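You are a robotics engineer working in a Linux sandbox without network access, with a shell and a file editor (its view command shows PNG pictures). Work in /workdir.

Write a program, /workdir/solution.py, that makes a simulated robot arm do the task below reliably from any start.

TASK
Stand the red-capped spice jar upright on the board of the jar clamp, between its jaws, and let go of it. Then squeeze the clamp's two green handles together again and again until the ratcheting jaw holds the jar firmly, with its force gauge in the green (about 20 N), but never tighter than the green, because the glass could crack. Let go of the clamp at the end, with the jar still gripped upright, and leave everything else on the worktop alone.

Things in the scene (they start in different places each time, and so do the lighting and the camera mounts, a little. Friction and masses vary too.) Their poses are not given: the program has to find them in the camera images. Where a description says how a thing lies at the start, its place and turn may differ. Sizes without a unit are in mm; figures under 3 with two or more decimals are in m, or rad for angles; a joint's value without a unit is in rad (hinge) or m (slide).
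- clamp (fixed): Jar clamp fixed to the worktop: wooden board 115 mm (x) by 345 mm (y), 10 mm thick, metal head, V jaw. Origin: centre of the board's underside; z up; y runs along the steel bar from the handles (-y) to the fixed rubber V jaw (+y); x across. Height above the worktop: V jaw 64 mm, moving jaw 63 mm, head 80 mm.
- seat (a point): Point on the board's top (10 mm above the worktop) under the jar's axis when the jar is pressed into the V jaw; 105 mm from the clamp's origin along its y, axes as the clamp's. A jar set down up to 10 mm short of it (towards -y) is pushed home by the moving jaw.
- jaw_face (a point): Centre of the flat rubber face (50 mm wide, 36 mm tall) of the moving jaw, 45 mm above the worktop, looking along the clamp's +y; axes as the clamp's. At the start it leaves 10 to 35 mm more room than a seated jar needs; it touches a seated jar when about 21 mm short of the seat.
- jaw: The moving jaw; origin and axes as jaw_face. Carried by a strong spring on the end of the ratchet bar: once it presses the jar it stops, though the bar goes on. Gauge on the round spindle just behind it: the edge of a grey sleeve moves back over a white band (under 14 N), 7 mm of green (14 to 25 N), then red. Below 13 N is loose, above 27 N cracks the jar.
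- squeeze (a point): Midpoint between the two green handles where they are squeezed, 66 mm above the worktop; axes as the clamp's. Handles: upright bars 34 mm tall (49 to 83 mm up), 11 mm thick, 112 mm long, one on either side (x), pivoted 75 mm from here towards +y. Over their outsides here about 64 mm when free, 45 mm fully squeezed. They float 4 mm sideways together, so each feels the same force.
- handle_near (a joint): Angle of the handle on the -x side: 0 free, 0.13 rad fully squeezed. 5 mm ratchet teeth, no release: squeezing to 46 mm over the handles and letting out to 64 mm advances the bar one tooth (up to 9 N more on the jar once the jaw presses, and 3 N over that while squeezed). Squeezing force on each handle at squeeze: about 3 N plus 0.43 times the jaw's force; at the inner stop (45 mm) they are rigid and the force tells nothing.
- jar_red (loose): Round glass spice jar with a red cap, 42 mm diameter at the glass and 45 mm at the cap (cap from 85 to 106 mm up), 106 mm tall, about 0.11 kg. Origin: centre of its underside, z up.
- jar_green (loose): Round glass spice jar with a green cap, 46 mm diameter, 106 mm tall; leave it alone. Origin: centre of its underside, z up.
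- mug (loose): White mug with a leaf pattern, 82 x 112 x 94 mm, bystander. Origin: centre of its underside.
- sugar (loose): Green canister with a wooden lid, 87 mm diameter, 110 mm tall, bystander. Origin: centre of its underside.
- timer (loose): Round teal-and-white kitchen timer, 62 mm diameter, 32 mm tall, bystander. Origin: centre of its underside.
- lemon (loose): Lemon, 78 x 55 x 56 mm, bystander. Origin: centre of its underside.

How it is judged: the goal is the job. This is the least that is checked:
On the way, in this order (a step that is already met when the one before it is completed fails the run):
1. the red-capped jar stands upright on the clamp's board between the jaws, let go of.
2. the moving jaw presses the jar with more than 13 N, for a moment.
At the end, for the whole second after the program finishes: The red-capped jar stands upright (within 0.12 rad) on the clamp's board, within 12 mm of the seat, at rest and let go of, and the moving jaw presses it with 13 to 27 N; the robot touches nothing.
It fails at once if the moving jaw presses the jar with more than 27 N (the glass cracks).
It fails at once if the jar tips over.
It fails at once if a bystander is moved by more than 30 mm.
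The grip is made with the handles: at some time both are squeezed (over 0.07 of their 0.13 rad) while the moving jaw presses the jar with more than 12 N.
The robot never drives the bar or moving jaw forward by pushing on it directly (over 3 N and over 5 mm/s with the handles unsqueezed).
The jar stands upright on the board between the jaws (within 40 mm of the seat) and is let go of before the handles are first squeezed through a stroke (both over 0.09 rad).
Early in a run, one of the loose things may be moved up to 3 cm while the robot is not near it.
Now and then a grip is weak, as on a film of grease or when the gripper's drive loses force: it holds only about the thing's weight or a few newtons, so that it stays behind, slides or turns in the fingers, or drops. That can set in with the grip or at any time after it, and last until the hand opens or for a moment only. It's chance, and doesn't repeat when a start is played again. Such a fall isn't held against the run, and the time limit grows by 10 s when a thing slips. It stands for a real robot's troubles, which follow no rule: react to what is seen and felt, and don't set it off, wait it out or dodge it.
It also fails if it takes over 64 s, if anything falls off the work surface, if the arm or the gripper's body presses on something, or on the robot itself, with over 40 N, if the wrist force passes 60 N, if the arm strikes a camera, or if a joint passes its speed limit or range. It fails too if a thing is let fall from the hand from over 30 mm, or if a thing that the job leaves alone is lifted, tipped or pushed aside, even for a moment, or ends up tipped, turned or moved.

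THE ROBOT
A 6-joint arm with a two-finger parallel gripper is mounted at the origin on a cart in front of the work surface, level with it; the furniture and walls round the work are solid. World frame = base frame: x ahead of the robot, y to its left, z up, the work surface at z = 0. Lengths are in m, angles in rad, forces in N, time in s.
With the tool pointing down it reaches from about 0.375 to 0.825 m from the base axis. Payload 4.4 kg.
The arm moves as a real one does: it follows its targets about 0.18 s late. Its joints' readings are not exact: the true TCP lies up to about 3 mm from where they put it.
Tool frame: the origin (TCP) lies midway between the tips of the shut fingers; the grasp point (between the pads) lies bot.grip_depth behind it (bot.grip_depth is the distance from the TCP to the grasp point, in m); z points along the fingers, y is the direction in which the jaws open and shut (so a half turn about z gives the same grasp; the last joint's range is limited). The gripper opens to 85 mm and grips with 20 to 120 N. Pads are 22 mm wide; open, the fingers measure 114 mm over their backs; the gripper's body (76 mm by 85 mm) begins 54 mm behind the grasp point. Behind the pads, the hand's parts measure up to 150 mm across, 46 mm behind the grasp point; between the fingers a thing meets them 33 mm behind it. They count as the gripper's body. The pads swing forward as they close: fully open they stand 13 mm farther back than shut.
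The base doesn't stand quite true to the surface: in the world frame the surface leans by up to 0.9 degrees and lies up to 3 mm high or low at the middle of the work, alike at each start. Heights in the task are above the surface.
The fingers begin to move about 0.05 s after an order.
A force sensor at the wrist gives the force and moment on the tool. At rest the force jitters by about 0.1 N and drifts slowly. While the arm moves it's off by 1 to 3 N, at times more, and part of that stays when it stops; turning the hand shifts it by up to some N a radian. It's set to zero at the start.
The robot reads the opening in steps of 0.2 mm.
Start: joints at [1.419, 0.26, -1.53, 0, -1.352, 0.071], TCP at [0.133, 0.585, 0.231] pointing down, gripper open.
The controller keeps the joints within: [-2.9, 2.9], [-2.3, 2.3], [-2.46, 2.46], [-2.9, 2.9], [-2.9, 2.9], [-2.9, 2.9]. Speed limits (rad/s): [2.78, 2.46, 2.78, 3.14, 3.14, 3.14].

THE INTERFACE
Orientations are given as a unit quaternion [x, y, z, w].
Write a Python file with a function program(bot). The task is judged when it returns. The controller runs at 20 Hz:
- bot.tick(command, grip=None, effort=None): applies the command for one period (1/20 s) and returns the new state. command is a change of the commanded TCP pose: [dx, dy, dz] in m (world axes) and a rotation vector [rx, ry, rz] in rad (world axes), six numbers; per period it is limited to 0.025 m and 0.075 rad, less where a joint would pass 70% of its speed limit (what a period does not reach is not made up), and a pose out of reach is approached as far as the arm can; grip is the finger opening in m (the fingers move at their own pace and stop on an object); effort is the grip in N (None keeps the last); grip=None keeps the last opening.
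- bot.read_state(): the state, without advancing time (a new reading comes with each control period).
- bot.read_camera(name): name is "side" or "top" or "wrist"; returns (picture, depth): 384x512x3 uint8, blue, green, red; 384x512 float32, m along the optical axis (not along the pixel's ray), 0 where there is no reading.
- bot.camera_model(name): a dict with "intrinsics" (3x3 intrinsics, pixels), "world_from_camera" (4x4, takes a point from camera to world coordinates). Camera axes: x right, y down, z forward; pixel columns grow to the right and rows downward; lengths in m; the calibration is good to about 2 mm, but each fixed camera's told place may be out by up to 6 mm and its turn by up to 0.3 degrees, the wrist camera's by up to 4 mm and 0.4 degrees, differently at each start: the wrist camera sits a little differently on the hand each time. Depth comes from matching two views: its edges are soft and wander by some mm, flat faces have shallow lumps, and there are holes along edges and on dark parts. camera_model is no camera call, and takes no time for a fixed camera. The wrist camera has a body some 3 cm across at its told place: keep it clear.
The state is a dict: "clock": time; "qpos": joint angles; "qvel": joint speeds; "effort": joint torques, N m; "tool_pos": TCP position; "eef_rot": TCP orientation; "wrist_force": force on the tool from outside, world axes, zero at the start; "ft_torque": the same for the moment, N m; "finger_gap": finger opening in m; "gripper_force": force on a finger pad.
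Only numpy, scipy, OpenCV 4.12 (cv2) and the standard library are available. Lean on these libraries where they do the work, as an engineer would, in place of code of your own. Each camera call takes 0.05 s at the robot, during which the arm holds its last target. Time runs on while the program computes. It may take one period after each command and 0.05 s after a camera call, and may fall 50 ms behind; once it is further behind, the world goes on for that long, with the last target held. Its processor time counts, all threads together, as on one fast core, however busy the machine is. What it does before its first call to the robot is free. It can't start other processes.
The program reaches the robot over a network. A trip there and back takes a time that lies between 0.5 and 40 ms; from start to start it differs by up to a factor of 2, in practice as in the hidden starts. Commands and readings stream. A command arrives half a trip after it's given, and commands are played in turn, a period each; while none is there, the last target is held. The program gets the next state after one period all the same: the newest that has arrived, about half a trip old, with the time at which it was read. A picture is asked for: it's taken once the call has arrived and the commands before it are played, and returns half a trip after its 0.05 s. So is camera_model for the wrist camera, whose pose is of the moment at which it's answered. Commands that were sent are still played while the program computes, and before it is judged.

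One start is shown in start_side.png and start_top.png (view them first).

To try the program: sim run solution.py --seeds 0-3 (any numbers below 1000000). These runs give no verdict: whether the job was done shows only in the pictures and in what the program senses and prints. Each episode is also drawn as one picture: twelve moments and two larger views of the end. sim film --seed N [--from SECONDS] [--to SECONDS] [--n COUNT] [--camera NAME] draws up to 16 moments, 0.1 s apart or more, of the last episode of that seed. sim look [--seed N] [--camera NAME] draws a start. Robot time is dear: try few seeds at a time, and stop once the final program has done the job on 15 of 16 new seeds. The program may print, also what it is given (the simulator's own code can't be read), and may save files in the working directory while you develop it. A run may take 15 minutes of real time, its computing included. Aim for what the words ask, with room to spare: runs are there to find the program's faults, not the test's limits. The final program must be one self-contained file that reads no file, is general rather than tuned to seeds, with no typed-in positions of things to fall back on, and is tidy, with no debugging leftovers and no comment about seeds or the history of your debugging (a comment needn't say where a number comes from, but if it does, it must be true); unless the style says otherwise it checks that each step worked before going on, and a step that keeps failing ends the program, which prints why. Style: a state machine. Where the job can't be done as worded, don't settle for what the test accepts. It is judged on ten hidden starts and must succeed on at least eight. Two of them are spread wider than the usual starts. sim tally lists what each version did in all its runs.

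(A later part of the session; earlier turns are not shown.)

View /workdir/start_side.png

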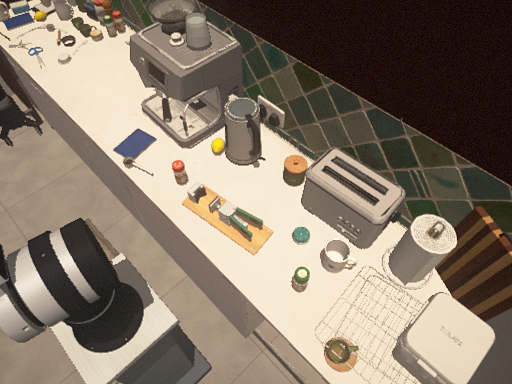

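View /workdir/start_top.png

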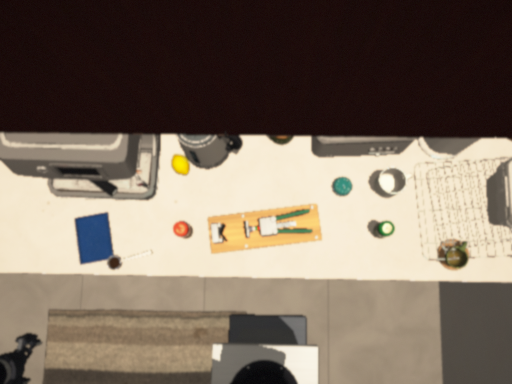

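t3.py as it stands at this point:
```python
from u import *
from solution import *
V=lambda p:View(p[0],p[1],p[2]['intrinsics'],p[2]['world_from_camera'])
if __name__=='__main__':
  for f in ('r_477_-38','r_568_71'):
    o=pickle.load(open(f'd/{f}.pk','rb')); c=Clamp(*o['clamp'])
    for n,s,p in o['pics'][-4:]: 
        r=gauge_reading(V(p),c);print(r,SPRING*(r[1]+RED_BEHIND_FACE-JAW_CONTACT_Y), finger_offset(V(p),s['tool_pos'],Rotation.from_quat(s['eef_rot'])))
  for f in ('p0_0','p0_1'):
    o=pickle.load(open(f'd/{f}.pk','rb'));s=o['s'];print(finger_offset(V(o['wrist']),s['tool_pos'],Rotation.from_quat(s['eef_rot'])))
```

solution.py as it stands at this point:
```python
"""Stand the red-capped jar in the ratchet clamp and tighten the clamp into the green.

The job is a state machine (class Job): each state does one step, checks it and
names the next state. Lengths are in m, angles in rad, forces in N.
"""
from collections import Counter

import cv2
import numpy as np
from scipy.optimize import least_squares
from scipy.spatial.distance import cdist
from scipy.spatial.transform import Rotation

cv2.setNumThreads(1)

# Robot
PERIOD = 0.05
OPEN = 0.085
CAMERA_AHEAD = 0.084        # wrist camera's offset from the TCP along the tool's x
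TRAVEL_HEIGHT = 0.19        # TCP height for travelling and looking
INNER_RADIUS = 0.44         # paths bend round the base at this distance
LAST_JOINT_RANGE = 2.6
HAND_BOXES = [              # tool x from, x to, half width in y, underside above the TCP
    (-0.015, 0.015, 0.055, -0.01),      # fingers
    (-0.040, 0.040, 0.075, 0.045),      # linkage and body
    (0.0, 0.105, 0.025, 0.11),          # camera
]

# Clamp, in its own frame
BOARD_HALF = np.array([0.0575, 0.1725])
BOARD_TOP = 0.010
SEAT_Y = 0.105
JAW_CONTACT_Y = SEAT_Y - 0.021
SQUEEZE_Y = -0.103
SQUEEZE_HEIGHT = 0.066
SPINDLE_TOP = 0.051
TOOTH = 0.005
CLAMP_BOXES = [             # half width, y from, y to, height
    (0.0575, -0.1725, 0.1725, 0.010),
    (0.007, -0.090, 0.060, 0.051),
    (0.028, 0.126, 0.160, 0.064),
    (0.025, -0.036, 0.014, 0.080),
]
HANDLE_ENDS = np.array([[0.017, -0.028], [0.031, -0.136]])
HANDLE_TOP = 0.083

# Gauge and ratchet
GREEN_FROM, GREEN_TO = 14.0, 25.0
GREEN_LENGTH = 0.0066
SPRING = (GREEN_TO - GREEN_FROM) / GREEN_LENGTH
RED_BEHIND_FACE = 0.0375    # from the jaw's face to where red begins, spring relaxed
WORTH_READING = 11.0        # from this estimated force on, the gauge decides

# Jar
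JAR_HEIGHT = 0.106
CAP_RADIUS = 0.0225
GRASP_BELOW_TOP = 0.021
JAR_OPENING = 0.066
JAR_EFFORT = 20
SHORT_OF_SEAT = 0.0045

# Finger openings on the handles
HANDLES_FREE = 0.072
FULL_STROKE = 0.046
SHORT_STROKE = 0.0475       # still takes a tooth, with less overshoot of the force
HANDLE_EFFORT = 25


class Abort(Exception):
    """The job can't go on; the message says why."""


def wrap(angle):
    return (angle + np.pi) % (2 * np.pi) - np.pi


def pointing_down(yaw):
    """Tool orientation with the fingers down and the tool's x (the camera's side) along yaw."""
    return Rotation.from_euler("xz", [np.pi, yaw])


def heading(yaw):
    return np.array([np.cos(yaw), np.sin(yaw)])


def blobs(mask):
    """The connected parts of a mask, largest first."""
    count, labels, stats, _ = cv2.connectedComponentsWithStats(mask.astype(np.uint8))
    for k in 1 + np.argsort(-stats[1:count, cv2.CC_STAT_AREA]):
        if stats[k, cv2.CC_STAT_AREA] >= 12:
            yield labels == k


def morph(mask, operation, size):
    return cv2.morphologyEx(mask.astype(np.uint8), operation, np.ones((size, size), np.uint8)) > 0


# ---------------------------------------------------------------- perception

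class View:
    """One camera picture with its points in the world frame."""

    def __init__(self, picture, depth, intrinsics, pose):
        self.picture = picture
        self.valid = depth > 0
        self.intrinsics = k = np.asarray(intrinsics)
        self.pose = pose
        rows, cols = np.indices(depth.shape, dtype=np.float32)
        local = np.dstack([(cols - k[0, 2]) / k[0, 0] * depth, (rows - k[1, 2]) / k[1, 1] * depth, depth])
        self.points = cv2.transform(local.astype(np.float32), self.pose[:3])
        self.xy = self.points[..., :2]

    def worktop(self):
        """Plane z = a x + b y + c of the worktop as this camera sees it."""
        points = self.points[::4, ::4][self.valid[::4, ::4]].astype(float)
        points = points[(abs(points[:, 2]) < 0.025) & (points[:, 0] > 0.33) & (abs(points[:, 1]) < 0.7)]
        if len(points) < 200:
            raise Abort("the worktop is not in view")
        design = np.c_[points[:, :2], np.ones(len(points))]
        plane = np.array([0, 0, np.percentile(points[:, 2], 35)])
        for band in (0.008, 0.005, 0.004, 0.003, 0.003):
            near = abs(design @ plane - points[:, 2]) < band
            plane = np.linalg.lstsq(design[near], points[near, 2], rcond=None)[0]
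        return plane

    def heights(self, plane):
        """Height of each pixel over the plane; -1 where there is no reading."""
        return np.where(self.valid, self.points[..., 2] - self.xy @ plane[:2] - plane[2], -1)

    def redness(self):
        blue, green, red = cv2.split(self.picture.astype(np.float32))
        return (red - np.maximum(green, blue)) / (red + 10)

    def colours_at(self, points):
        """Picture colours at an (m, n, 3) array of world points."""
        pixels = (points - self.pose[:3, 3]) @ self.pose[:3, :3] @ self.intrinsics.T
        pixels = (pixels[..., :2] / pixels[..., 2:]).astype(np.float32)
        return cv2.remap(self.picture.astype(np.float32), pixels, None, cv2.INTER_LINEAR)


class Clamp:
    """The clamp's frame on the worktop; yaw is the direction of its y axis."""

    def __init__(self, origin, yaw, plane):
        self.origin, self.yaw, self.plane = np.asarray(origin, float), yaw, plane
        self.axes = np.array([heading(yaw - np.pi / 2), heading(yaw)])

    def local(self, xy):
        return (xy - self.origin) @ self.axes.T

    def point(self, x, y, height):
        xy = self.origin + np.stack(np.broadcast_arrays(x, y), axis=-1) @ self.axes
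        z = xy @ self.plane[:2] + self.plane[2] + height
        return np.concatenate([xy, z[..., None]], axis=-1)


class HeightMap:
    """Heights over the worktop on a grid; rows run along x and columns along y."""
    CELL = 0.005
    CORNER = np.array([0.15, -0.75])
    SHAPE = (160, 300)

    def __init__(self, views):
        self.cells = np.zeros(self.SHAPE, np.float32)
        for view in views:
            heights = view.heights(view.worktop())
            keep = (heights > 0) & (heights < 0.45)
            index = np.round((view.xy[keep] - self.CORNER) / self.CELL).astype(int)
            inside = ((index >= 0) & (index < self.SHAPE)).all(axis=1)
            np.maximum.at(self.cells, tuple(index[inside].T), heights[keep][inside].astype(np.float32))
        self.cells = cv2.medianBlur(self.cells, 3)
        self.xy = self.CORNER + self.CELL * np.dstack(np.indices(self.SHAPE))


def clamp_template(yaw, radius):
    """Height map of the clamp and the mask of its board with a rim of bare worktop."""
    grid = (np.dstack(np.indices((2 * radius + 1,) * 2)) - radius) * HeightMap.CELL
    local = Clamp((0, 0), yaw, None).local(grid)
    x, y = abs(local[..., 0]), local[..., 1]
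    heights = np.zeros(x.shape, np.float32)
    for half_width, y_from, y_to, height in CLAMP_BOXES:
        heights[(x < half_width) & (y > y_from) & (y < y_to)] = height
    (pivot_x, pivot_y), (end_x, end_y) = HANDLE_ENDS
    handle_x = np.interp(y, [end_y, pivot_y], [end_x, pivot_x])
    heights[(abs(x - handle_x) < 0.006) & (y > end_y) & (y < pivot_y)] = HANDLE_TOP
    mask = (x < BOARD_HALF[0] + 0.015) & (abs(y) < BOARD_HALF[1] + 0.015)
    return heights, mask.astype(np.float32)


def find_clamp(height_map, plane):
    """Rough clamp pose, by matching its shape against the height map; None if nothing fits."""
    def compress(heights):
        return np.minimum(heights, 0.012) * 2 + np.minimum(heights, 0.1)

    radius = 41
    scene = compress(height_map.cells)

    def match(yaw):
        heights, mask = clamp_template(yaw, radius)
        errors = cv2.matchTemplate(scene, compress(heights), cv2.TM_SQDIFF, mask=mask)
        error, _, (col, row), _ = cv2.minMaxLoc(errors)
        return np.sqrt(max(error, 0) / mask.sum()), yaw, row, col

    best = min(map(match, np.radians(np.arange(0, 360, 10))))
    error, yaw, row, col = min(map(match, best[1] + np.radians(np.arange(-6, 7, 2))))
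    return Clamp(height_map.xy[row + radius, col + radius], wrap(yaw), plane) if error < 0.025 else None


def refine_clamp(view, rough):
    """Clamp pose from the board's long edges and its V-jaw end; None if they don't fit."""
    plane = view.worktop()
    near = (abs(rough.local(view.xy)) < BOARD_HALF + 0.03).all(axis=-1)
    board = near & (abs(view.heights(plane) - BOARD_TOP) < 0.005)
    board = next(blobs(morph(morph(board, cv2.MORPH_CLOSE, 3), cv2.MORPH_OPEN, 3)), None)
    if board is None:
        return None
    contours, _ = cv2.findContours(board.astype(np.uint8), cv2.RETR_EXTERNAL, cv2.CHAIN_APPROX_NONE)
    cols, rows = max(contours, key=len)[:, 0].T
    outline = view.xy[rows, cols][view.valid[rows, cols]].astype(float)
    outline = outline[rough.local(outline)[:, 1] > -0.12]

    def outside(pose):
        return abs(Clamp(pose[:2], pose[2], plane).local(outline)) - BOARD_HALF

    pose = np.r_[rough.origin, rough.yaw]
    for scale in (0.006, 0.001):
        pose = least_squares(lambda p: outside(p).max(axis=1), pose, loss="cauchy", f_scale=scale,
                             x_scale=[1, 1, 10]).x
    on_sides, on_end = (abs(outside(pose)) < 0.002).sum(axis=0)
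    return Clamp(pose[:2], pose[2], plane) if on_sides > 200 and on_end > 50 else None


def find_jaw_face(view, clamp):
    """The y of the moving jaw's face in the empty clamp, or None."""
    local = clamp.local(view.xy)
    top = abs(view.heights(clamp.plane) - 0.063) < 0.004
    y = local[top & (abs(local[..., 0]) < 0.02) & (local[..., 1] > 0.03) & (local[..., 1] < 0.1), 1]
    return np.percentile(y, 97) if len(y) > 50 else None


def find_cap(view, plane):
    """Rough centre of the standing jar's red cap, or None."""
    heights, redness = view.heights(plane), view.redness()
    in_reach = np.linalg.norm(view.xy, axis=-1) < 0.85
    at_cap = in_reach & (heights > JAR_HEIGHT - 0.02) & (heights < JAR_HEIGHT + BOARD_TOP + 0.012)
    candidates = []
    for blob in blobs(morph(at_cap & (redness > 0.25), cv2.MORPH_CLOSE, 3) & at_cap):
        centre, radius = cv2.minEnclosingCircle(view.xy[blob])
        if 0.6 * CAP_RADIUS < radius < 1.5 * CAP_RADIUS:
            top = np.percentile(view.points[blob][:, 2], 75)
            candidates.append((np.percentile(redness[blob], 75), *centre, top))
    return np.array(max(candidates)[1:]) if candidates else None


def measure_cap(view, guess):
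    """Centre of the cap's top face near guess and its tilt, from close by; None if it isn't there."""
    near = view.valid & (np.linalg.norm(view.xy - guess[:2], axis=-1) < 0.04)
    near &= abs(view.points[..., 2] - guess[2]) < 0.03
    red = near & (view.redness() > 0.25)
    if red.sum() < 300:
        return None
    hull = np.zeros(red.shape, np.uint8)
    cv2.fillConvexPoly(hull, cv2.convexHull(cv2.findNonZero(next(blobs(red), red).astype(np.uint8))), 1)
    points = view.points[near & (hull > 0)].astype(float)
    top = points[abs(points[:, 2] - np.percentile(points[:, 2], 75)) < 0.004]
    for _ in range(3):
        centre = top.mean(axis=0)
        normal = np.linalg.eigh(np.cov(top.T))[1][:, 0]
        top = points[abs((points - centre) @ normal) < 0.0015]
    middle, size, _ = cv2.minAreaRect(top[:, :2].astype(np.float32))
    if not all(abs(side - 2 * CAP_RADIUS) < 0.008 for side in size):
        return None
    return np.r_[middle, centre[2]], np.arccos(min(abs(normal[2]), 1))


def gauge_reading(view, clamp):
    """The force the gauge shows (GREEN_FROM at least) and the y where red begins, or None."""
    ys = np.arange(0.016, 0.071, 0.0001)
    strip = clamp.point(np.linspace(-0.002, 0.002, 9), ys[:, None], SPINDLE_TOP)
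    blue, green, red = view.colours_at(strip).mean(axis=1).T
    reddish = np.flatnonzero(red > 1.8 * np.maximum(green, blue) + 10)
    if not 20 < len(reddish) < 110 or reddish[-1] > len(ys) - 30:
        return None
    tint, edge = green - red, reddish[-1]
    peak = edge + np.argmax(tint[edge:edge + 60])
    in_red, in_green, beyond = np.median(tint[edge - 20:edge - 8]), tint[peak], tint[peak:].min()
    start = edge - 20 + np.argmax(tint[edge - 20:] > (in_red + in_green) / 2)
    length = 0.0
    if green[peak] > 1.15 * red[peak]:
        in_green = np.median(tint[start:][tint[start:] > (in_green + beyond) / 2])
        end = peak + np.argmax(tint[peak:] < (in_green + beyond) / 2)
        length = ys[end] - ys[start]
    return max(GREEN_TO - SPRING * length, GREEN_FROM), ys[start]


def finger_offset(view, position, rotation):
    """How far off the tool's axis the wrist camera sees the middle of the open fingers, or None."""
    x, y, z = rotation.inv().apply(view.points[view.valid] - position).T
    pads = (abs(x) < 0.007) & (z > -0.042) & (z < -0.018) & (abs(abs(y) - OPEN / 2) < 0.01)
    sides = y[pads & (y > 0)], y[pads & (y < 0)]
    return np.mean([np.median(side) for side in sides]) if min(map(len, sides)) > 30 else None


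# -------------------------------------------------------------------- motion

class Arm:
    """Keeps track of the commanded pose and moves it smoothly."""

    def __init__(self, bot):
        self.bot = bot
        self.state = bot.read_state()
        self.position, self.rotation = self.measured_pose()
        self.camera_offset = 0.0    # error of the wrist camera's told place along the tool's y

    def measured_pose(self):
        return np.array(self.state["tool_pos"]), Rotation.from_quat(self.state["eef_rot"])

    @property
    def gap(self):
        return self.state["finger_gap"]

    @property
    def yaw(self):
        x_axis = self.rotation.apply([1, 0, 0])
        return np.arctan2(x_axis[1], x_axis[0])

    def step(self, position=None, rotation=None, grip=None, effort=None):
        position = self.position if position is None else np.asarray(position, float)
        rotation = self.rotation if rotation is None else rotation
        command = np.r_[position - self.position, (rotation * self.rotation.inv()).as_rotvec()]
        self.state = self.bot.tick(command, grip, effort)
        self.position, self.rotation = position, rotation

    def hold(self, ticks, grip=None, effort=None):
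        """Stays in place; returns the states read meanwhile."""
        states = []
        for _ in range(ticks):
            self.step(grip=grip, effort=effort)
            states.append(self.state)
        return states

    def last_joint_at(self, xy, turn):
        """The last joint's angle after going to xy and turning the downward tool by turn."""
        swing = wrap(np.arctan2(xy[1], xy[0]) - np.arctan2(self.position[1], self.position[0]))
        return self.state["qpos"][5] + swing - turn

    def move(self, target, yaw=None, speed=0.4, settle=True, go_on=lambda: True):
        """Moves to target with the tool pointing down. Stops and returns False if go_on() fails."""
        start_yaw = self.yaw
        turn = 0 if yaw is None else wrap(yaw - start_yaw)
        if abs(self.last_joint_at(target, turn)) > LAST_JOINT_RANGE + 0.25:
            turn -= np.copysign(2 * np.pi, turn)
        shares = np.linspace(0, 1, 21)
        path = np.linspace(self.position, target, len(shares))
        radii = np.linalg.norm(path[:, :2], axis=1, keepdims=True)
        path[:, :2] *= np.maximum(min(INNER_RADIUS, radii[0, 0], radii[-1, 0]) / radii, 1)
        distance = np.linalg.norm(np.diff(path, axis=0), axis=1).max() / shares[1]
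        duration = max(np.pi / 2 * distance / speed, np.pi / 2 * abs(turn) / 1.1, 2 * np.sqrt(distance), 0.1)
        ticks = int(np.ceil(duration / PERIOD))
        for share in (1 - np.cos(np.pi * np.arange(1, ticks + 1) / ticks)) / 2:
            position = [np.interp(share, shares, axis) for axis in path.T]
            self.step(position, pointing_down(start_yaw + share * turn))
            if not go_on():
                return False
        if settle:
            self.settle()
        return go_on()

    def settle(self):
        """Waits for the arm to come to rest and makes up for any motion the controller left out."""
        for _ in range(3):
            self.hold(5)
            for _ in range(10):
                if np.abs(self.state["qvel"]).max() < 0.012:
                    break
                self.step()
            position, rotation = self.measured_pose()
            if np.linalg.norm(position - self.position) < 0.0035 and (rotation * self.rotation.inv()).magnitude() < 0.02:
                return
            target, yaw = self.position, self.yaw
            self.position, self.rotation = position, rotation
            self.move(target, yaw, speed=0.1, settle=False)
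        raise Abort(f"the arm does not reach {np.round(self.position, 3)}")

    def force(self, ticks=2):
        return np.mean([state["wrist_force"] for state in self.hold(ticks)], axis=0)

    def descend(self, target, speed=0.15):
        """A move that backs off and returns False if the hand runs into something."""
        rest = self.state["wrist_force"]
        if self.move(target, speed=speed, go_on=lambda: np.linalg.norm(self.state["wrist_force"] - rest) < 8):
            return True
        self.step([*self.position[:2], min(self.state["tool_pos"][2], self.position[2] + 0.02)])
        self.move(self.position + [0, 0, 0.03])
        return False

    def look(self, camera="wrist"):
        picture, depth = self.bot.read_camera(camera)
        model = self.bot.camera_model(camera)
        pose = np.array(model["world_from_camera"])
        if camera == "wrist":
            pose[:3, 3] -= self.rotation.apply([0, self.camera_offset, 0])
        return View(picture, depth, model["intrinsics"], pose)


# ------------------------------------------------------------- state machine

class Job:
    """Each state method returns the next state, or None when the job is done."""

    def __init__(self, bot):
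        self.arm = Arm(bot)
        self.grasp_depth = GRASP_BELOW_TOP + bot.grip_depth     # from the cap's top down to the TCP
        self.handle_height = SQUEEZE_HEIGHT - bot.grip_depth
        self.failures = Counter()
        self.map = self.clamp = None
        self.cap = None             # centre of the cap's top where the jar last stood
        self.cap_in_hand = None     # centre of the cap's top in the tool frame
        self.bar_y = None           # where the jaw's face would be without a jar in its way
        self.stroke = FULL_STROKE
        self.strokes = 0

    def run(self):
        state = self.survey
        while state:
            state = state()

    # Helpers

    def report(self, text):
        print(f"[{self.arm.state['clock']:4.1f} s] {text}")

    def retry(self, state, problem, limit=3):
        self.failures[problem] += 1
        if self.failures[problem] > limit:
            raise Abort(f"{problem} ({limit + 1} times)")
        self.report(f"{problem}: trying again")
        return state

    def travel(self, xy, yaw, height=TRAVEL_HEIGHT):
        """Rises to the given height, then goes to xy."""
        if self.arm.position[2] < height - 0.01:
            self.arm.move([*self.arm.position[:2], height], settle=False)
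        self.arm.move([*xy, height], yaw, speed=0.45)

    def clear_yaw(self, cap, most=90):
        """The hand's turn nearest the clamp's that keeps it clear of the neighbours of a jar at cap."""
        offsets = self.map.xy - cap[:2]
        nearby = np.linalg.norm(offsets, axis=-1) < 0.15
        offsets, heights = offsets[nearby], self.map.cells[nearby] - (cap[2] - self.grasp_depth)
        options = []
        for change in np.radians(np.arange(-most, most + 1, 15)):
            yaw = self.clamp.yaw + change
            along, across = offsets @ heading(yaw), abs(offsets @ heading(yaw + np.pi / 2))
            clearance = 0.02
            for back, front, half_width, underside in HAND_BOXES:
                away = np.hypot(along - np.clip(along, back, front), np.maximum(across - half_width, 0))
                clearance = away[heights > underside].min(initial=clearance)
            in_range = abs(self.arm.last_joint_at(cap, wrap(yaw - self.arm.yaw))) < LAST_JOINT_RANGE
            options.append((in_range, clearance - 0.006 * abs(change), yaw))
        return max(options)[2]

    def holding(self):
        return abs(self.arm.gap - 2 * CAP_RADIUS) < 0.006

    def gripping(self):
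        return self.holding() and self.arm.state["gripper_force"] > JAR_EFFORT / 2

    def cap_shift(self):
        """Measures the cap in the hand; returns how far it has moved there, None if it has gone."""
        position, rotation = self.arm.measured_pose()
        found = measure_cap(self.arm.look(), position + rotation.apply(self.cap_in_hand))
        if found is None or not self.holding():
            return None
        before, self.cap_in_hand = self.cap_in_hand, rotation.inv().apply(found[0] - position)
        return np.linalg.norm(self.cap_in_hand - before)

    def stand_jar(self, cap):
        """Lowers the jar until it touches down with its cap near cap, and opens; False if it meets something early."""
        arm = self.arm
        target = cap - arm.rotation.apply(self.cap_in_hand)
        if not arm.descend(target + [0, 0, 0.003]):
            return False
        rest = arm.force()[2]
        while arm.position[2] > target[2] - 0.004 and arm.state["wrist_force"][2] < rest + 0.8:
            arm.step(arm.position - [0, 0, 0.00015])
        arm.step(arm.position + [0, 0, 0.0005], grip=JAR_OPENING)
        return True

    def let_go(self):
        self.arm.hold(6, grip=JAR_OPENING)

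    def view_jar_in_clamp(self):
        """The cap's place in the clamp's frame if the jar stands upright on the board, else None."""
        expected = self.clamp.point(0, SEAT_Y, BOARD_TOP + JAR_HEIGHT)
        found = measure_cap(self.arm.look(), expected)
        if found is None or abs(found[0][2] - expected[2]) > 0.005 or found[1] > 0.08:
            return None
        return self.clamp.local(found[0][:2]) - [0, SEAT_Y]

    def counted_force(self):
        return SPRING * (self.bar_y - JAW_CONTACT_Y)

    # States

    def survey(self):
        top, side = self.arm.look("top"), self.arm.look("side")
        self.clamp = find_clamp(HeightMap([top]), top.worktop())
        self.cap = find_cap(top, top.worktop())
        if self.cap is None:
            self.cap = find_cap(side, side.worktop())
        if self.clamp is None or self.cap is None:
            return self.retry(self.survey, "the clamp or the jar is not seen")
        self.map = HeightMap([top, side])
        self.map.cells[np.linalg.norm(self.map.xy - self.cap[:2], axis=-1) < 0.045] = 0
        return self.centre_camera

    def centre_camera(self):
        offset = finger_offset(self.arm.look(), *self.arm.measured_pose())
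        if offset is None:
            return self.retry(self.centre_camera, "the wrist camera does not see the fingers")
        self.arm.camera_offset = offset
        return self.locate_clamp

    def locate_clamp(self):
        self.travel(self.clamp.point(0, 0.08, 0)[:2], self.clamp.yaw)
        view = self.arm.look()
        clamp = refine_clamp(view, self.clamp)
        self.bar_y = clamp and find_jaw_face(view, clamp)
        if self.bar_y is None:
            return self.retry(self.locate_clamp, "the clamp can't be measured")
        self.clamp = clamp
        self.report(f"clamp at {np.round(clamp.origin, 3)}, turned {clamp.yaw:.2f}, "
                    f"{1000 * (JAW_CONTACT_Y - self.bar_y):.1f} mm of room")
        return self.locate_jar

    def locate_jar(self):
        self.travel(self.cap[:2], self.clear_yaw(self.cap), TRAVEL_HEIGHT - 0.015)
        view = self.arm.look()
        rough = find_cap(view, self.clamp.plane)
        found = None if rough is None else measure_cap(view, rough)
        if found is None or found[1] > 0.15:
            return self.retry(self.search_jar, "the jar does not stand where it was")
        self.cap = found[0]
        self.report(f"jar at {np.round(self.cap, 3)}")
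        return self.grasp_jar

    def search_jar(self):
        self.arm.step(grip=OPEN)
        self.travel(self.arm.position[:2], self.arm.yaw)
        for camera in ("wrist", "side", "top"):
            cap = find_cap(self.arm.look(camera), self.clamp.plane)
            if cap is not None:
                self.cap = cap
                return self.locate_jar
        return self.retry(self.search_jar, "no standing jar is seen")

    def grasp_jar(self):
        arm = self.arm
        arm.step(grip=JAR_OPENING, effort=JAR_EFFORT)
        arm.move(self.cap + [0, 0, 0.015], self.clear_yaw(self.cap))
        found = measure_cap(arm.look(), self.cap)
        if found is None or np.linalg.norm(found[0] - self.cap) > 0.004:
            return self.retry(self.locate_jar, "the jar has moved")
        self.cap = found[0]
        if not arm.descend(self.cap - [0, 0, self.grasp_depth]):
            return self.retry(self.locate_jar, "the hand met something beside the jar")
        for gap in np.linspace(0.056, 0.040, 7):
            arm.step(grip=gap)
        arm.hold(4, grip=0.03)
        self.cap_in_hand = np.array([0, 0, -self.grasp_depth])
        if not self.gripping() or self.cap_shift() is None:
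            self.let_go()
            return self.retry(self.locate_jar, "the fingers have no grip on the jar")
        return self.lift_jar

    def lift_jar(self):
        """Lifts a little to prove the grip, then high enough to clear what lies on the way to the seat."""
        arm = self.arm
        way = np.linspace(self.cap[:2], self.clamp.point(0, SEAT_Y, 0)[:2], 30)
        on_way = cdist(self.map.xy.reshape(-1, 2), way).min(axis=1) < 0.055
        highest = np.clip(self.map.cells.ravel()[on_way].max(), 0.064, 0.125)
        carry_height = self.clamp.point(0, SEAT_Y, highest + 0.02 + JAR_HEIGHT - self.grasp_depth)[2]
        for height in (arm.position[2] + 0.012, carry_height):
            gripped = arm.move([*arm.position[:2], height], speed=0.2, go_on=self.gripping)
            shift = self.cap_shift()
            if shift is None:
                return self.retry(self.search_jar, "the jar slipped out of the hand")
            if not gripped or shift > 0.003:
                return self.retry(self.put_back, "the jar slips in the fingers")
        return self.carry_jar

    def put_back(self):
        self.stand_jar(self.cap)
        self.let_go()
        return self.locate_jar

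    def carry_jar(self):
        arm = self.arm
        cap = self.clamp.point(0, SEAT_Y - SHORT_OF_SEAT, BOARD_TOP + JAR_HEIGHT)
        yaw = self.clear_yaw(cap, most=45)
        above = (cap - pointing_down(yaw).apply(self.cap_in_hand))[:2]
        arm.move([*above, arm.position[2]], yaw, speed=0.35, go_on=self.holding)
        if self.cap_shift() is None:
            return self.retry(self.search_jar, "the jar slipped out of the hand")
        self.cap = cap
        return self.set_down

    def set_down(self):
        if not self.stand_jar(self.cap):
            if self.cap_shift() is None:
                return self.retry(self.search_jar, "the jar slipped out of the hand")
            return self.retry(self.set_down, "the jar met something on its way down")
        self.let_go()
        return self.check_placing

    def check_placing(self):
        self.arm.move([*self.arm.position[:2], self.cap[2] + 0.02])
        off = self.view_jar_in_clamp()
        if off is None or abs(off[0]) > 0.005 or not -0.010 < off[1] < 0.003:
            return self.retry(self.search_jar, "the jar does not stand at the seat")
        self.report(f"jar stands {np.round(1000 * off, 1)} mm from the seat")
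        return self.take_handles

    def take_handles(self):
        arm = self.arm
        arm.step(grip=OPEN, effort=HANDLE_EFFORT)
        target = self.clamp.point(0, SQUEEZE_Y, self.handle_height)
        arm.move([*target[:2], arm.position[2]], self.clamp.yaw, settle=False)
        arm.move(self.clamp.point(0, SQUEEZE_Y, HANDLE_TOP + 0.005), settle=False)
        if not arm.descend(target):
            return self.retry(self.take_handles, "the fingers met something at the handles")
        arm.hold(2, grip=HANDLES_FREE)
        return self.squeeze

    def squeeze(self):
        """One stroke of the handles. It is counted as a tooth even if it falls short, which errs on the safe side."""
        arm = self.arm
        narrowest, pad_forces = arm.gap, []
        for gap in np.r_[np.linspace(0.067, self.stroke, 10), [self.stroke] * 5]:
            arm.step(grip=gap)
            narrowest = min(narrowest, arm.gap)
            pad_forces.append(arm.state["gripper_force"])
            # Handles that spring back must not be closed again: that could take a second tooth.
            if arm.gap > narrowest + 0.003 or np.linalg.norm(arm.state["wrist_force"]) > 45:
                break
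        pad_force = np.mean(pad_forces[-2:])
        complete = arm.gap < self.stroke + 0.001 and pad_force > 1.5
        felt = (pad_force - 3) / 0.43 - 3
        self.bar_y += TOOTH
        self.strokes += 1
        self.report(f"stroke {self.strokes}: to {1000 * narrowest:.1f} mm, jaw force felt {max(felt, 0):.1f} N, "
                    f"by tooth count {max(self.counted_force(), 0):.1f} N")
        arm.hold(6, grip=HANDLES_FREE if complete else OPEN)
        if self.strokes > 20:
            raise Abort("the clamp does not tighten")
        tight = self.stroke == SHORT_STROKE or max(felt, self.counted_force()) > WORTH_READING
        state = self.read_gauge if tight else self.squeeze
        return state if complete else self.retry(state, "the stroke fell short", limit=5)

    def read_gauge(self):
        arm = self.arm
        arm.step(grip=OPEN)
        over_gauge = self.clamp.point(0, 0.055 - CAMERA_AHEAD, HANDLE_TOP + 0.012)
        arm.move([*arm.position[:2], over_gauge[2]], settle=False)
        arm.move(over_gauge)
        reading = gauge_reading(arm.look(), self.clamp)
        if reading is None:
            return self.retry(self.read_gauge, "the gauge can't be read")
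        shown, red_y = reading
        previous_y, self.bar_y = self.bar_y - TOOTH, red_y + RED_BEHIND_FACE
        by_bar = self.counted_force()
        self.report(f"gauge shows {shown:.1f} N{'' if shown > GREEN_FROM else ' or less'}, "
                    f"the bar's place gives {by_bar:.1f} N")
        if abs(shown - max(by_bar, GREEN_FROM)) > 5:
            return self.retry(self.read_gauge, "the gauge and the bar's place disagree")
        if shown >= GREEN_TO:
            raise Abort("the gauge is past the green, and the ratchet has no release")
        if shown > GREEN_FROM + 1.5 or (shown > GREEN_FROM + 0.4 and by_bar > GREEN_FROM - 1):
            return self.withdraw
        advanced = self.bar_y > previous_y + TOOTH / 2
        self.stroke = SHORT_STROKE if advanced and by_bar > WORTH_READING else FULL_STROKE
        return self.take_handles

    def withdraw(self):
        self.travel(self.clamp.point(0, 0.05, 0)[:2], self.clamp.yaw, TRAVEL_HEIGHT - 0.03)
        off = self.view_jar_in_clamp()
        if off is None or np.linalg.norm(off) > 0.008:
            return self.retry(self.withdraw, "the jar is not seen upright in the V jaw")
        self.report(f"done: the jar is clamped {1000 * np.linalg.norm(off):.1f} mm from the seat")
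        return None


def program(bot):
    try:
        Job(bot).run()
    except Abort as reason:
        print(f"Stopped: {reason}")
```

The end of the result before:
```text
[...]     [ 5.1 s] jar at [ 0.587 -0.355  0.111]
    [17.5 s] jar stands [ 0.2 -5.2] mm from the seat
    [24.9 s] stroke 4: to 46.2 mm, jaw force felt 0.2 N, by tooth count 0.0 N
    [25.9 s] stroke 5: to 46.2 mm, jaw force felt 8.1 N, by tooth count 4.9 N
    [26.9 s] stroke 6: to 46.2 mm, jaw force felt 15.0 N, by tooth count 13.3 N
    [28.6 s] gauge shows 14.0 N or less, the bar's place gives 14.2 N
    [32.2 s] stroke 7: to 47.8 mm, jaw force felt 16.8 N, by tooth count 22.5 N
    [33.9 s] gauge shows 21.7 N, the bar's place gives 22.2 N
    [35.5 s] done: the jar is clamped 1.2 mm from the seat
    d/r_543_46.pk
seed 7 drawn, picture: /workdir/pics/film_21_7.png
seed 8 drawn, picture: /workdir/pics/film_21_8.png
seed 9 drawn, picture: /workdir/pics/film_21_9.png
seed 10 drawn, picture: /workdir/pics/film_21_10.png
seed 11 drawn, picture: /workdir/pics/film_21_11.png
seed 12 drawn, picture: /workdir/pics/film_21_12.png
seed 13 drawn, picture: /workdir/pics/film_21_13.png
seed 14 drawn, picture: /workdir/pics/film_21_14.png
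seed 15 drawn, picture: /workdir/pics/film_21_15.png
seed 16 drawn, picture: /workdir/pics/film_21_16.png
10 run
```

```bash
cd /workdir; python3 - <<'E'
s=open('solution.py').read()
def between(a,b,new):
    global s
    i=s.index(a); j=s.index(b,i); s=s[:i]+new+s[j:]
def rep(a,b):
    global s
    assert a in s,a; s=s.replace(a,b)
between("def gauge_reading","def finger_offset",'''def gauge_reading(view, clamp):
    """The force the gauge shows (GREEN_FROM at least) and the y where red begins, or None."""
    step = 0.0001
    ys = np.arange(0.016, 0.075, step)
    strip = clamp.point(np.linspace(-0.002, 0.002, 9), ys[:, None], SPINDLE_TOP)
    blue, green, red = view.colours_at(strip).mean(axis=1).T
    reddish = np.flatnonzero((red > 1.8 * np.maximum(green, blue) + 10) & (ys < 0.067))
    if not 20 < len(reddish) < 110 or reddish[-1] < 30:
        return None

    def edge_near(index):
        """Bands are told by colour ratios, which shadows leave alone; edges lie half way up the colour step."""
        tint = (green - red)[index - 9:index + 10]
        return ys[index - 9] + step * np.mean((tint - tint[-1]) / (tint[0] - tint[-1])) * len(tint)

    start = reddish[-1]
    greenish = np.flatnonzero(((green > 1.3 * red) & (green > 1.15 * blue))[start:start + 85])
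    if len(greenish) < 5 or start + greenish[-1] + 10 > len(ys):
        return GREEN_TO, edge_near(start)
    red_y, green_y = edge_near(start + 2), edge_near(start + greenish[-1] - 1)
    return max(GREEN_TO - SPRING * (green_y - red_y), GREEN_FROM), red_y


''')
rep("WORTH_READING = 11.0        # from this estimated force on, the gauge decides\n",
"WORTH_READING = 11.0        # from this estimated force on, the gauge decides\nTIGHT_ENOUGH = 14.8         # below this, one more short stroke stays within the green\n")
rep("if shown > GREEN_FROM + 1.5 or (shown > GREEN_FROM + 0.4 and by_bar > GREEN_FROM - 1):","if shown >= TIGHT_ENOUGH:")
rep("advanced and by_bar > WORTH_READING else","advanced and by_bar > WORTH_READING - 2 else")
rep('''f"gauge shows {shown:.1f} N{'' if shown > GREEN_FROM else ' or less'}, "''','''f"gauge shows {shown:.1f} N{'' if shown > GREEN_FROM + 0.3 else ' or less'}, "''')
rep("(-0.015, 0.015, 0.055, -0.01),      #","(-0.015, 0.015, 0.055, -0.004),     #")
between("    def descend(","    def look(",'''    def descend(self, target, go_on=lambda: True):
        """A move down that backs off and returns False if the hand runs into something or go_on() fails."""
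        rest = self.state["wrist_force"]

        def clear():
            return np.linalg.norm(self.state["wrist_force"] - rest) < 8 and go_on()

        if self.move(target, speed=0.15, go_on=clear):
            return True
        self.step(self.position + [0, 0, 0.024])
        self.move(self.position + [0, 0, 0.02])
        return False

''')
rep("arm.descend(target + [0, 0, 0.003]):","arm.descend(target + [0, 0, 0.003], self.holding):")
rep('''go_on=self.gripping)
''','''go_on=self.gripping)
            if not gripped:
                arm.settle()
''')
between("    def search_jar","    def grasp_jar",'''    def search_jar(self):
        """Looks for the standing jar from where the arm is, then with the arm out of the cameras' way."""
        self.arm.step(grip=OPEN)
        for xy, yaw in ((self.arm.position[:2], self.arm.yaw), self.parking):
            self.travel(xy, yaw)
            for camera in ("wrist", "top", "side"):
                cap = find_cap(self.arm.look(camera), self.clamp.plane)
                if cap is not None:
                    self.cap = cap
                    return self.locate_jar
        raise Abort("no standing jar is seen: it has fallen over or is out of reach")

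''')
rep("        self.failures = Counter()\n","        self.parking = self.arm.position[:2], self.arm.yaw\n        self.failures = Counter()\n")
open('solution.py','w').write(s)
E
python3 - <<'E'
from t3 import *
import glob
for f in sorted(glob.glob('d/r_*.pk')):
    o=pickle.load(open(f,'rb'))
    if len(o['pics'])<8: continue
    c=Clamp(*o['clamp']);out=[];yaws=[]
    for n,s,p in o['pics'][3:]:
        L=c.local(s['tool_pos'][:2]);x=Rotation.from_quat(s['eef_rot']).apply([1,0,0]);yaws.append(round(np.degrees(np.arctan2(x[1],x[0])-c.yaw)))
        if abs(L[0])<.01 and -.05<L[1]<-.02:
            r=gauge_reading(V(p),c)
            import solution; solution_len=r
            out.append((round(float(r[0]),2),round(float(SPRING*(r[1]+RED_BEHIND_FACE-JAW_CONTACT_Y)),1)))
    print(f,out,yaws)
o=pickle.load(open('d/r_520_115.pk','rb'))
for s,g in o['log'][-36:]: print(round(s['clock'],2),s['tool_pos'],abs(s['qvel']).max().round(3))
E
```

```text
d/r_447_-69.pk [(14.05, 6.5), (15.84, 14.4)] [1, 0, 30, 30, 30, 30, 0, 0, 0, 0, 0]
d/r_457_-41.pk [(14.0, 12.4), (19.41, 20.5)] [-1, 0, 0, 0, 0, 0, 0, 0, 0, 0, 0]
d/r_477_-38.pk [(14.0, -6.4), (14.0, 1.9), (14.07, 10.0), (17.47, 18.0)] [0, 0, 0, 0, 0, 0, 0, 0, 0]
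d/r_487_98.pk [(14.0, 9.4), (19.1, 17.4)] [0, 0, 0, 0, 0, 0, 0, 0, 0, 0, 0]
d/r_492_-15.pk [(14.95, 14.2)] [0, 0, 0, 0, 0, 0, -15, -15, 0, 0]
d/r_496_131.pk [(14.04, 9.9), (17.73, 17.8)] [1, 0, 0, 0, 0, 0, 0, 0, 0, 0, 0]
d/r_518_86.pk [(14.0, 9.1), (18.06, 17.1)] [0, 0, 0, 0, 0, 0, 0, 0, 0, 0, 0]
d/r_520_115.pk [(17.31, 18.0)] [-1, 0, 0, 0, 0, 0, 0, 0, 0, 0]
d/r_522_91.pk [(16.97, 17.2)] [-2, 0, 0, 0, 0, 0, 0, 0, 0, 0]
d/r_529_73.pk [(14.14, 14.9), (20.73, 23.5)] [2, 0, 0, 0, 0, 0, 0, 0, 0, 0, 0]
d/r_539_-16.pk [(16.66, 16.9)] [0, 0, 0, 0, 0, 0, 0, 0, 0, 0]
d/r_542_10.pk [(14.04, 11.2), (20.36, 19.4)] [0, 0, 0, 0, 0, 0, 0, 0, 0, 0, 0]
d/r_543_46.pk [(14.0, 13.9), (21.54, 22.0)] [0, 0, 0, 0, 0, 0, 0, 0, 0, 0, 0]
d/r_568_71.pk [(14.0, -0.2), (14.0, 7.8), (15.77, 15.8), (25.0, 23.8)] [0, 0, 0, 0, 0, 0, 0, 0, 0]
d/r_571_39.pk [(14.66, 14.7)] [-1, 0, 15, 15, 15, 15, 0, 0, 0, 0]
d/r_591_-51.pk [(14.0, 8.6), (19.22, 16.7)] [-2, 0, 0, 0, 0, 0, 0, 0, 0, 0, 0]
30.57 [0.5186 0.088  0.1623] 0.082
30.62 [0.5183 0.0904 0.1627] 0.15
30.67 [0.5182 0.0948 0.1627] 0.203
30.72 [0.5187 0.1013 0.1623] 0.268
30.77 [0.5196 0.1096 0.1618] 0.316
30.82 [0.5209 0.1192 0.1612] 0.338
30.87 [0.5224 0.1292 0.1603] 0.336
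30.92 [0.5238 0.1389 0.1594] 0.309
30.97 [0.5249 0.1476 0.1584] 0.262
31.02 [0.5258 0.1547 0.1575] 0.199
31.07 [0.5264 0.1597 0.1567] 0.128
31.12 [0.5267 0.1626 0.1563] 0.075
31.17 [0.5268 0.1638 0.1564] 0.046
31.22 [0.5267 0.164  0.1564] 0.027
31.27 [0.5267 0.1639 0.1564] 0.016
31.32 [0.5267 0.1639 0.1565] 0.008
31.37 [0.5268 0.164  0.1567] 0.014
31.42 [0.5269 0.164  0.1572] 0.026
31.47 [0.5272 0.1642 0.1582] 0.046
31.52 [0.5277 0.1643 0.1597] 0.059
31.57 [0.5282 0.1646 0.1613] 0.058
31.62 [0.5286 0.1647 0.1628] 0.047
31.67 [0.529  0.1649 0.1638] 0.029
31.72 [0.5291 0.1649 0.1643] 0.01
31.77 [0.5292 0.1649 0.1644] 0.001
31.82 [0.5292 0.1649 0.1644] 0.001
31.87 [0.5291 0.1649 0.1644] 0.002
31.92 [0.5292 0.1649 0.1644] 0.003
31.97 [0.5291 0.1649 0.1641] 0.016
32.02 [0.5289 0.1648 0.1635] 0.028
32.07 [0.5286 0.1648 0.1626] 0.035
32.12 [0.5281 0.165  0.1616] 0.035
32.17 [0.5278 0.1649 0.1606] 0.031
32.22 [0.5278 0.1649 0.1598] 0.034
32.27 [0.5281 0.165  0.1593] 0.015
32.32 [0.5281 0.165  0.159 ] 0.008
```

```bash
cd /workdir; sed -i 's/< 0.0035 and (rotation/< 0.007 and (rotation/' solution.py
cat > fault.py <<'E'

_tick=_Rec.tick
def _ftick(s,c,g=None,e=None):
    if g is not None: s.want=g
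    w=getattr(s,'want',.085); st=s.__dict__.setdefault('st',dict(n=0,k=0,z0=None,done=False,strokes=0))
    z=s.last['tool_pos'][2]; fake=False; g=w
    if w==.03:
        st['n']+=1
        if st['z0'] is None: st['z0']=z
        if MODE=='stay' and not st['done'] and st['n']>5: g=.046; fake=True; st['hit']=1
        if MODE=='slide' and not st['done'] and z>st['z0']+.02: g=.046; fake=True; st['hit']=1; st['k']+=1; st['done']=st['k']>2
        if MODE=='drop':
            st['top']=max(st.get('top',0),z)
            if not st['done'] and st['top']>.14 and z<.115: g=.046; st['hit']=1; st['k']+=1; st['done']=st['k']>3
    elif st.get('hit') and w>.06: st['done']=True
    if MODE=='stay' and st['done']:
        if w==.067: st['strokes']+=1; st['j']=0
        st['j']=st.get('j',0)+1
        if st['strokes']==2 and w<.058 and w!=.03 and z<.06: g=.058
        if st['strokes']==5 and st['j']>10 and w<.05 and z<.06: g=.066
    r=dict(_tick(s,c,g,e))
    if fake: r['finger_gap']=.0435; r['gripper_force']=20.
    return r
_Rec.tick=_ftick
E
for m in stay:17 slide:18 drop:19; do (cat solution.py rec.py; echo "MODE='${m%:*}'"; cat fault.py) > devf.py; sim run devf.py --seeds ${m#*:}; done
```

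```text
seed 17: ran (41.47 s, 0.17 s of it while the program computed)
  peaks (forces smoothed over 0.04 s; joint_speed as a share of its limit): {'wrist_N': 34.04, 'joint_speed': 0.36}
  printed:
    [ 3.0 s] clamp at [ 0.458 -0.005], turned 1.65, 20.7 mm of room
    [ 4.8 s] jar at [0.493 0.372 0.106]
    [ 8.5 s] the jar slips in the fingers: trying again
    [12.8 s] jar at [0.496 0.373 0.106]
    [23.7 s] jar stands [ 0.9 -3.8] mm from the seat
    [26.9 s] stroke 1: to 46.0 mm, jaw force felt 0.0 N, by tooth count 0.0 N
    [28.0 s] stroke 2: to 58.0 mm, jaw force felt 0.0 N, by tooth count 0.0 N
    [28.3 s] the stroke fell short: trying again
    [29.0 s] stroke 3: to 46.0 mm, jaw force felt 0.0 N, by tooth count 0.0 N
    [30.1 s] stroke 4: to 46.0 mm, jaw force felt 0.0 N, by tooth count 0.0 N
    [31.0 s] stroke 5: to 46.7 mm, jaw force felt 0.0 N, by tooth count 7.2 N
    [31.3 s] the stroke fell short: trying again
    [32.1 s] stroke 6: to 46.2 mm, jaw force felt 12.9 N, by tooth count 15.6 N
    [33.8 s] gauge shows 14.1 N or less, the bar's place gives 7.5 N
    [36.7 s] stroke 7: to 46.4 mm, jaw force felt 20.3 N, by tooth count 15.8 N
    [38.5 s] gauge shows 17.3 N, the bar's place gives 15.4 N
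    [40.1 s] done: the jar is clamped 1.1 mm from the seat
    d/r_457_-5.pk
seed 17 drawn, picture: /workdir/pics/film_22_17.png
1 run
seed 18: ran (14.2 s, 0.17 s of it while the program computed)
  peaks (forces smoothed over 0.04 s; joint_speed as a share of its limit): {'wrist_N': 2.36, 'joint_speed': 0.34}
  printed:
    [ 3.3 s] clamp at [ 0.572 -0.091], turned 1.38, 18.2 mm of room
    [ 5.1 s] jar at [0.461 0.353 0.106]
    [ 9.8 s] the jar slipped out of the hand: trying again
    Stopped no standing jar is seen: it has fallen over or is out of reach
    d/r_572_-91.pk
seed 18 drawn, picture: /workdir/pics/film_23_18.png
1 run
seed 19: ran (35.64 s, 0.17 s of it while the program computed)
  peaks (forces smoothed over 0.04 s; joint_speed as a share of its limit): {'wrist_N': 40.26, 'joint_speed': 0.35}
  printed:
    [ 3.2 s] clamp at [ 0.51  -0.076], turned 1.31, 25.6 mm of room
    [ 4.8 s] jar at [ 0.573 -0.3    0.109]
    [14.1 s] the jar met something on its way down: trying again
    [18.0 s] jar stands [-1.4 -3.7] mm from the seat
    [21.2 s] stroke 1: to 46.0 mm, jaw force felt 0.0 N, by tooth count 0.0 N
    [22.3 s] stroke 2: to 46.0 mm, jaw force felt 0.0 N, by tooth count 0.0 N
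    [23.3 s] stroke 3: to 46.0 mm, jaw force felt 0.0 N, by tooth count 0.0 N
    [24.4 s] stroke 4: to 46.2 mm, jaw force felt 0.0 N, by tooth count 0.0 N
    [25.4 s] stroke 5: to 46.2 mm, jaw force felt 3.5 N, by tooth count 0.0 N
    [26.5 s] stroke 6: to 46.2 mm, jaw force felt 11.2 N, by tooth count 7.3 N
    [28.4 s] gauge shows 14.0 N or less, the bar's place gives 6.8 N
    [30.9 s] stroke 7: to 46.2 mm, jaw force felt 18.0 N, by tooth count 15.1 N
    [32.6 s] gauge shows 16.4 N, the bar's place gives 14.9 N
    [34.2 s] done: the jar is clamped 1.2 mm from the seat
    d/r_509_-76.pk
seed 19 drawn, picture: /workdir/pics/film_24_19.png
1 run
```

```bash
cd /workdir; sim film --seed 18 --from 8.4 --to 10.6 --n 12 --camera wrist
```

View /workdir/pics/film_23_18.png

```text
picture: /workdir/pics/part_1_18.png
```

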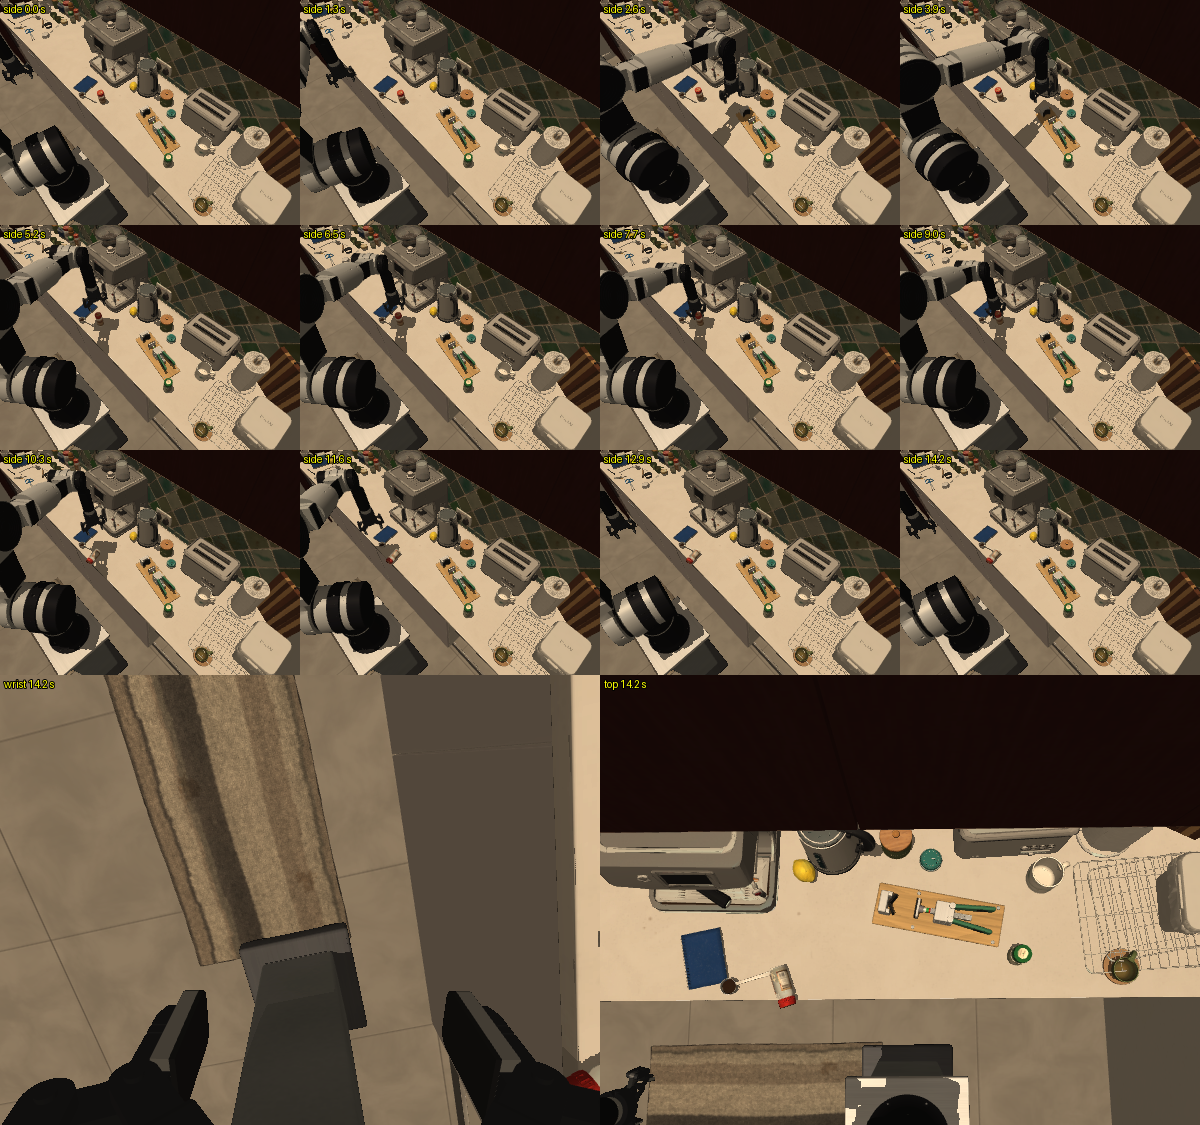

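View /workdir/pics/part_1_18.png

```bash
cd /workdir; python3 - <<'E'
from t3 import *
o=pickle.load(open('d/r_572_-91.pk','rb'))
for s,g in o['log']:
    if 8.5<s['clock']<10.2: print(round(s['clock'],2),g,s['tool_pos'],s['wrist_force'],s['finger_gap'],round(s['gripper_force'],1))
E
```

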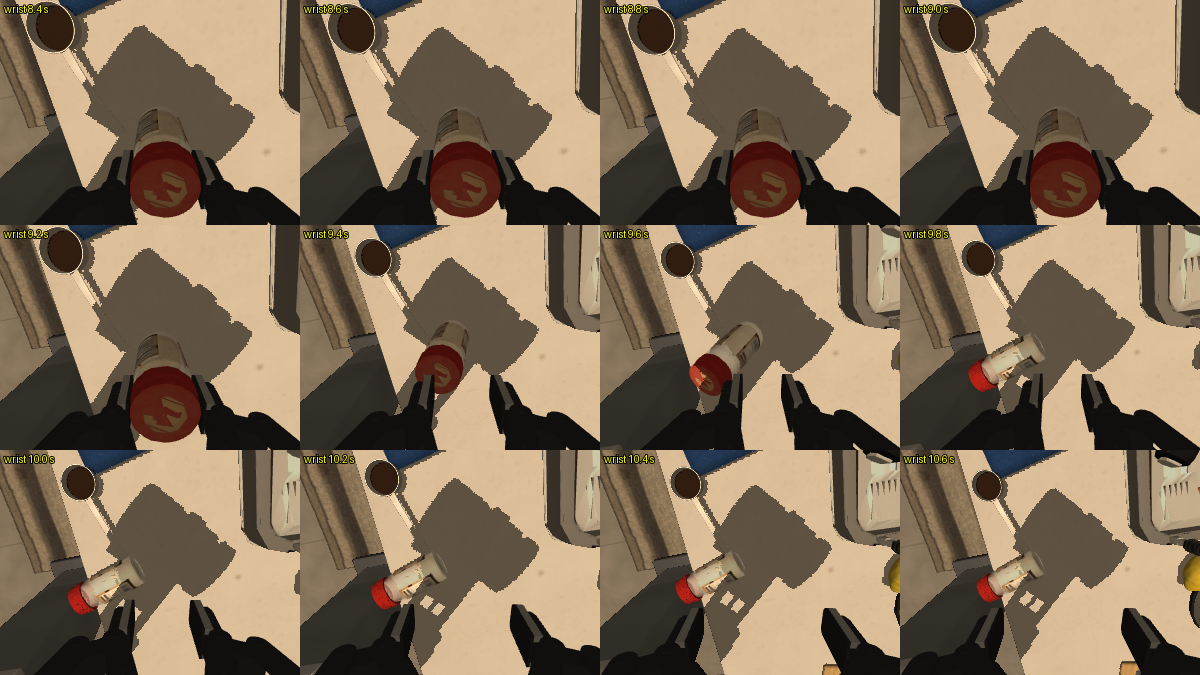

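```text
8.53 0.03 [0.4601 0.3522 0.0781] [ 0.0791 -0.175  -1.1751] 0.04389 20.6
8.57 0.03 [0.4605 0.3526 0.0787] [ 0.0064 -0.2856 -1.3337] 0.04389 20.6
8.62 0.03 [0.461  0.353  0.0793] [ 0.225  -0.0154 -1.1603] 0.04389 20.6
8.68 0.03 [0.4613 0.3533 0.0797] [ 0.0272 -0.0051 -1.1426] 0.04389 20.6
8.72 0.03 [0.4616 0.3535 0.08  ] [-0.0905 -0.206  -1.2038] 0.04389 20.6
8.86 0.03 [0.4616 0.3536 0.0802] [ 0.1075 -0.1602 -1.2135] 0.04389 20.6
8.91 0.03 [0.4615 0.3535 0.0802] [-0.0029 -0.1057 -1.2111] 0.04389 20.6
8.96 0.03 [0.4613 0.3532 0.0802] [ 0.3424 -0.0756 -1.2086] 0.04389 20.6
9.01 0.03 [0.4606 0.3526 0.0804] [-0.0642  0.1349 -1.2621] 0.04389 20.6
9.06 0.03 [0.4599 0.3516 0.0812] [ 0.2031  0.0275 -1.8372] 0.04389 20.6
9.11 0.03 [0.459  0.3508 0.0836] [-0.2329 -0.4499 -2.1898] 0.04389 20.6
9.16 0.03 [0.4585 0.3503 0.0883] [ 0.2943 -0.1363 -2.5124] 0.04389 20.6
9.21 0.046 [0.4585 0.3503 0.0956] [-0.9323 -0.4712 -3.0325] 0.04389 20.6
9.26 0.046 [0.4592 0.3509 0.1052] [ 0.1648  0.0113 -0.3123] 0.045738 0.0
9.31 0.046 [0.4601 0.3517 0.1161] [0.5596 0.354  0.2808] 0.045969 0.0
9.36 0.03 [0.4612 0.3527 0.1272] [ 0.2265 -0.0014  0.6947] 0.045969 0.0
9.41 0.03 [0.4621 0.3535 0.1374] [-0.2007  0.1075  0.1075] 0.042504 0.0
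9.46 0.03 [0.463  0.3543 0.1459] [-0.5731 -0.1708  0.666 ] 0.035112 0.0
9.51 0.03 [0.4637 0.3549 0.152 ] [0.2173 0.211  1.0783] 0.030261 0.0
9.56 0.03 [0.4638 0.355  0.1552] [ 0.2689 -0.1832  1.3322] 0.03003 0.0
9.61 0.03 [0.4634 0.3546 0.1559] [0.0541 0.1158 0.3903] 0.03003 0.0
9.66 0.03 [0.4629 0.3542 0.1559] [ 0.1625 -0.1139  0.3052] 0.03003 0.0
9.71 0.03 [0.4626 0.354  0.1559] [ 0.0922 -0.2282  0.1375] 0.03003 0.0
9.76 0.03 [0.4624 0.3538 0.1557] [-0.1855 -0.0665  0.365 ] 0.03003 0.0
9.9 0.085 [0.462  0.3534 0.1544] [ 0.0495 -0.0978  0.2882] 0.03003 0.0
9.95 0.085 [0.4618 0.3532 0.1538] [ 0.1273 -0.0353  0.3535] 0.033495000000000004 0.0
10.0 0.085 [0.4617 0.3531 0.1534] [ 0.2105 -0.0261  0.2587] 0.040887 0.0
10.05 0.085 [0.4613 0.3528 0.1533] [ 0.2447 -0.0704  0.1642] 0.048279 0.0
10.1 0.085 [0.4604 0.352  0.1533] [0.1785 0.253  0.2151] 0.055671 0.0
10.15 0.085 [0.4591 0.3508 0.1537] [-0.2587 -0.0428 -0.1034] 0.062832 0.0
```

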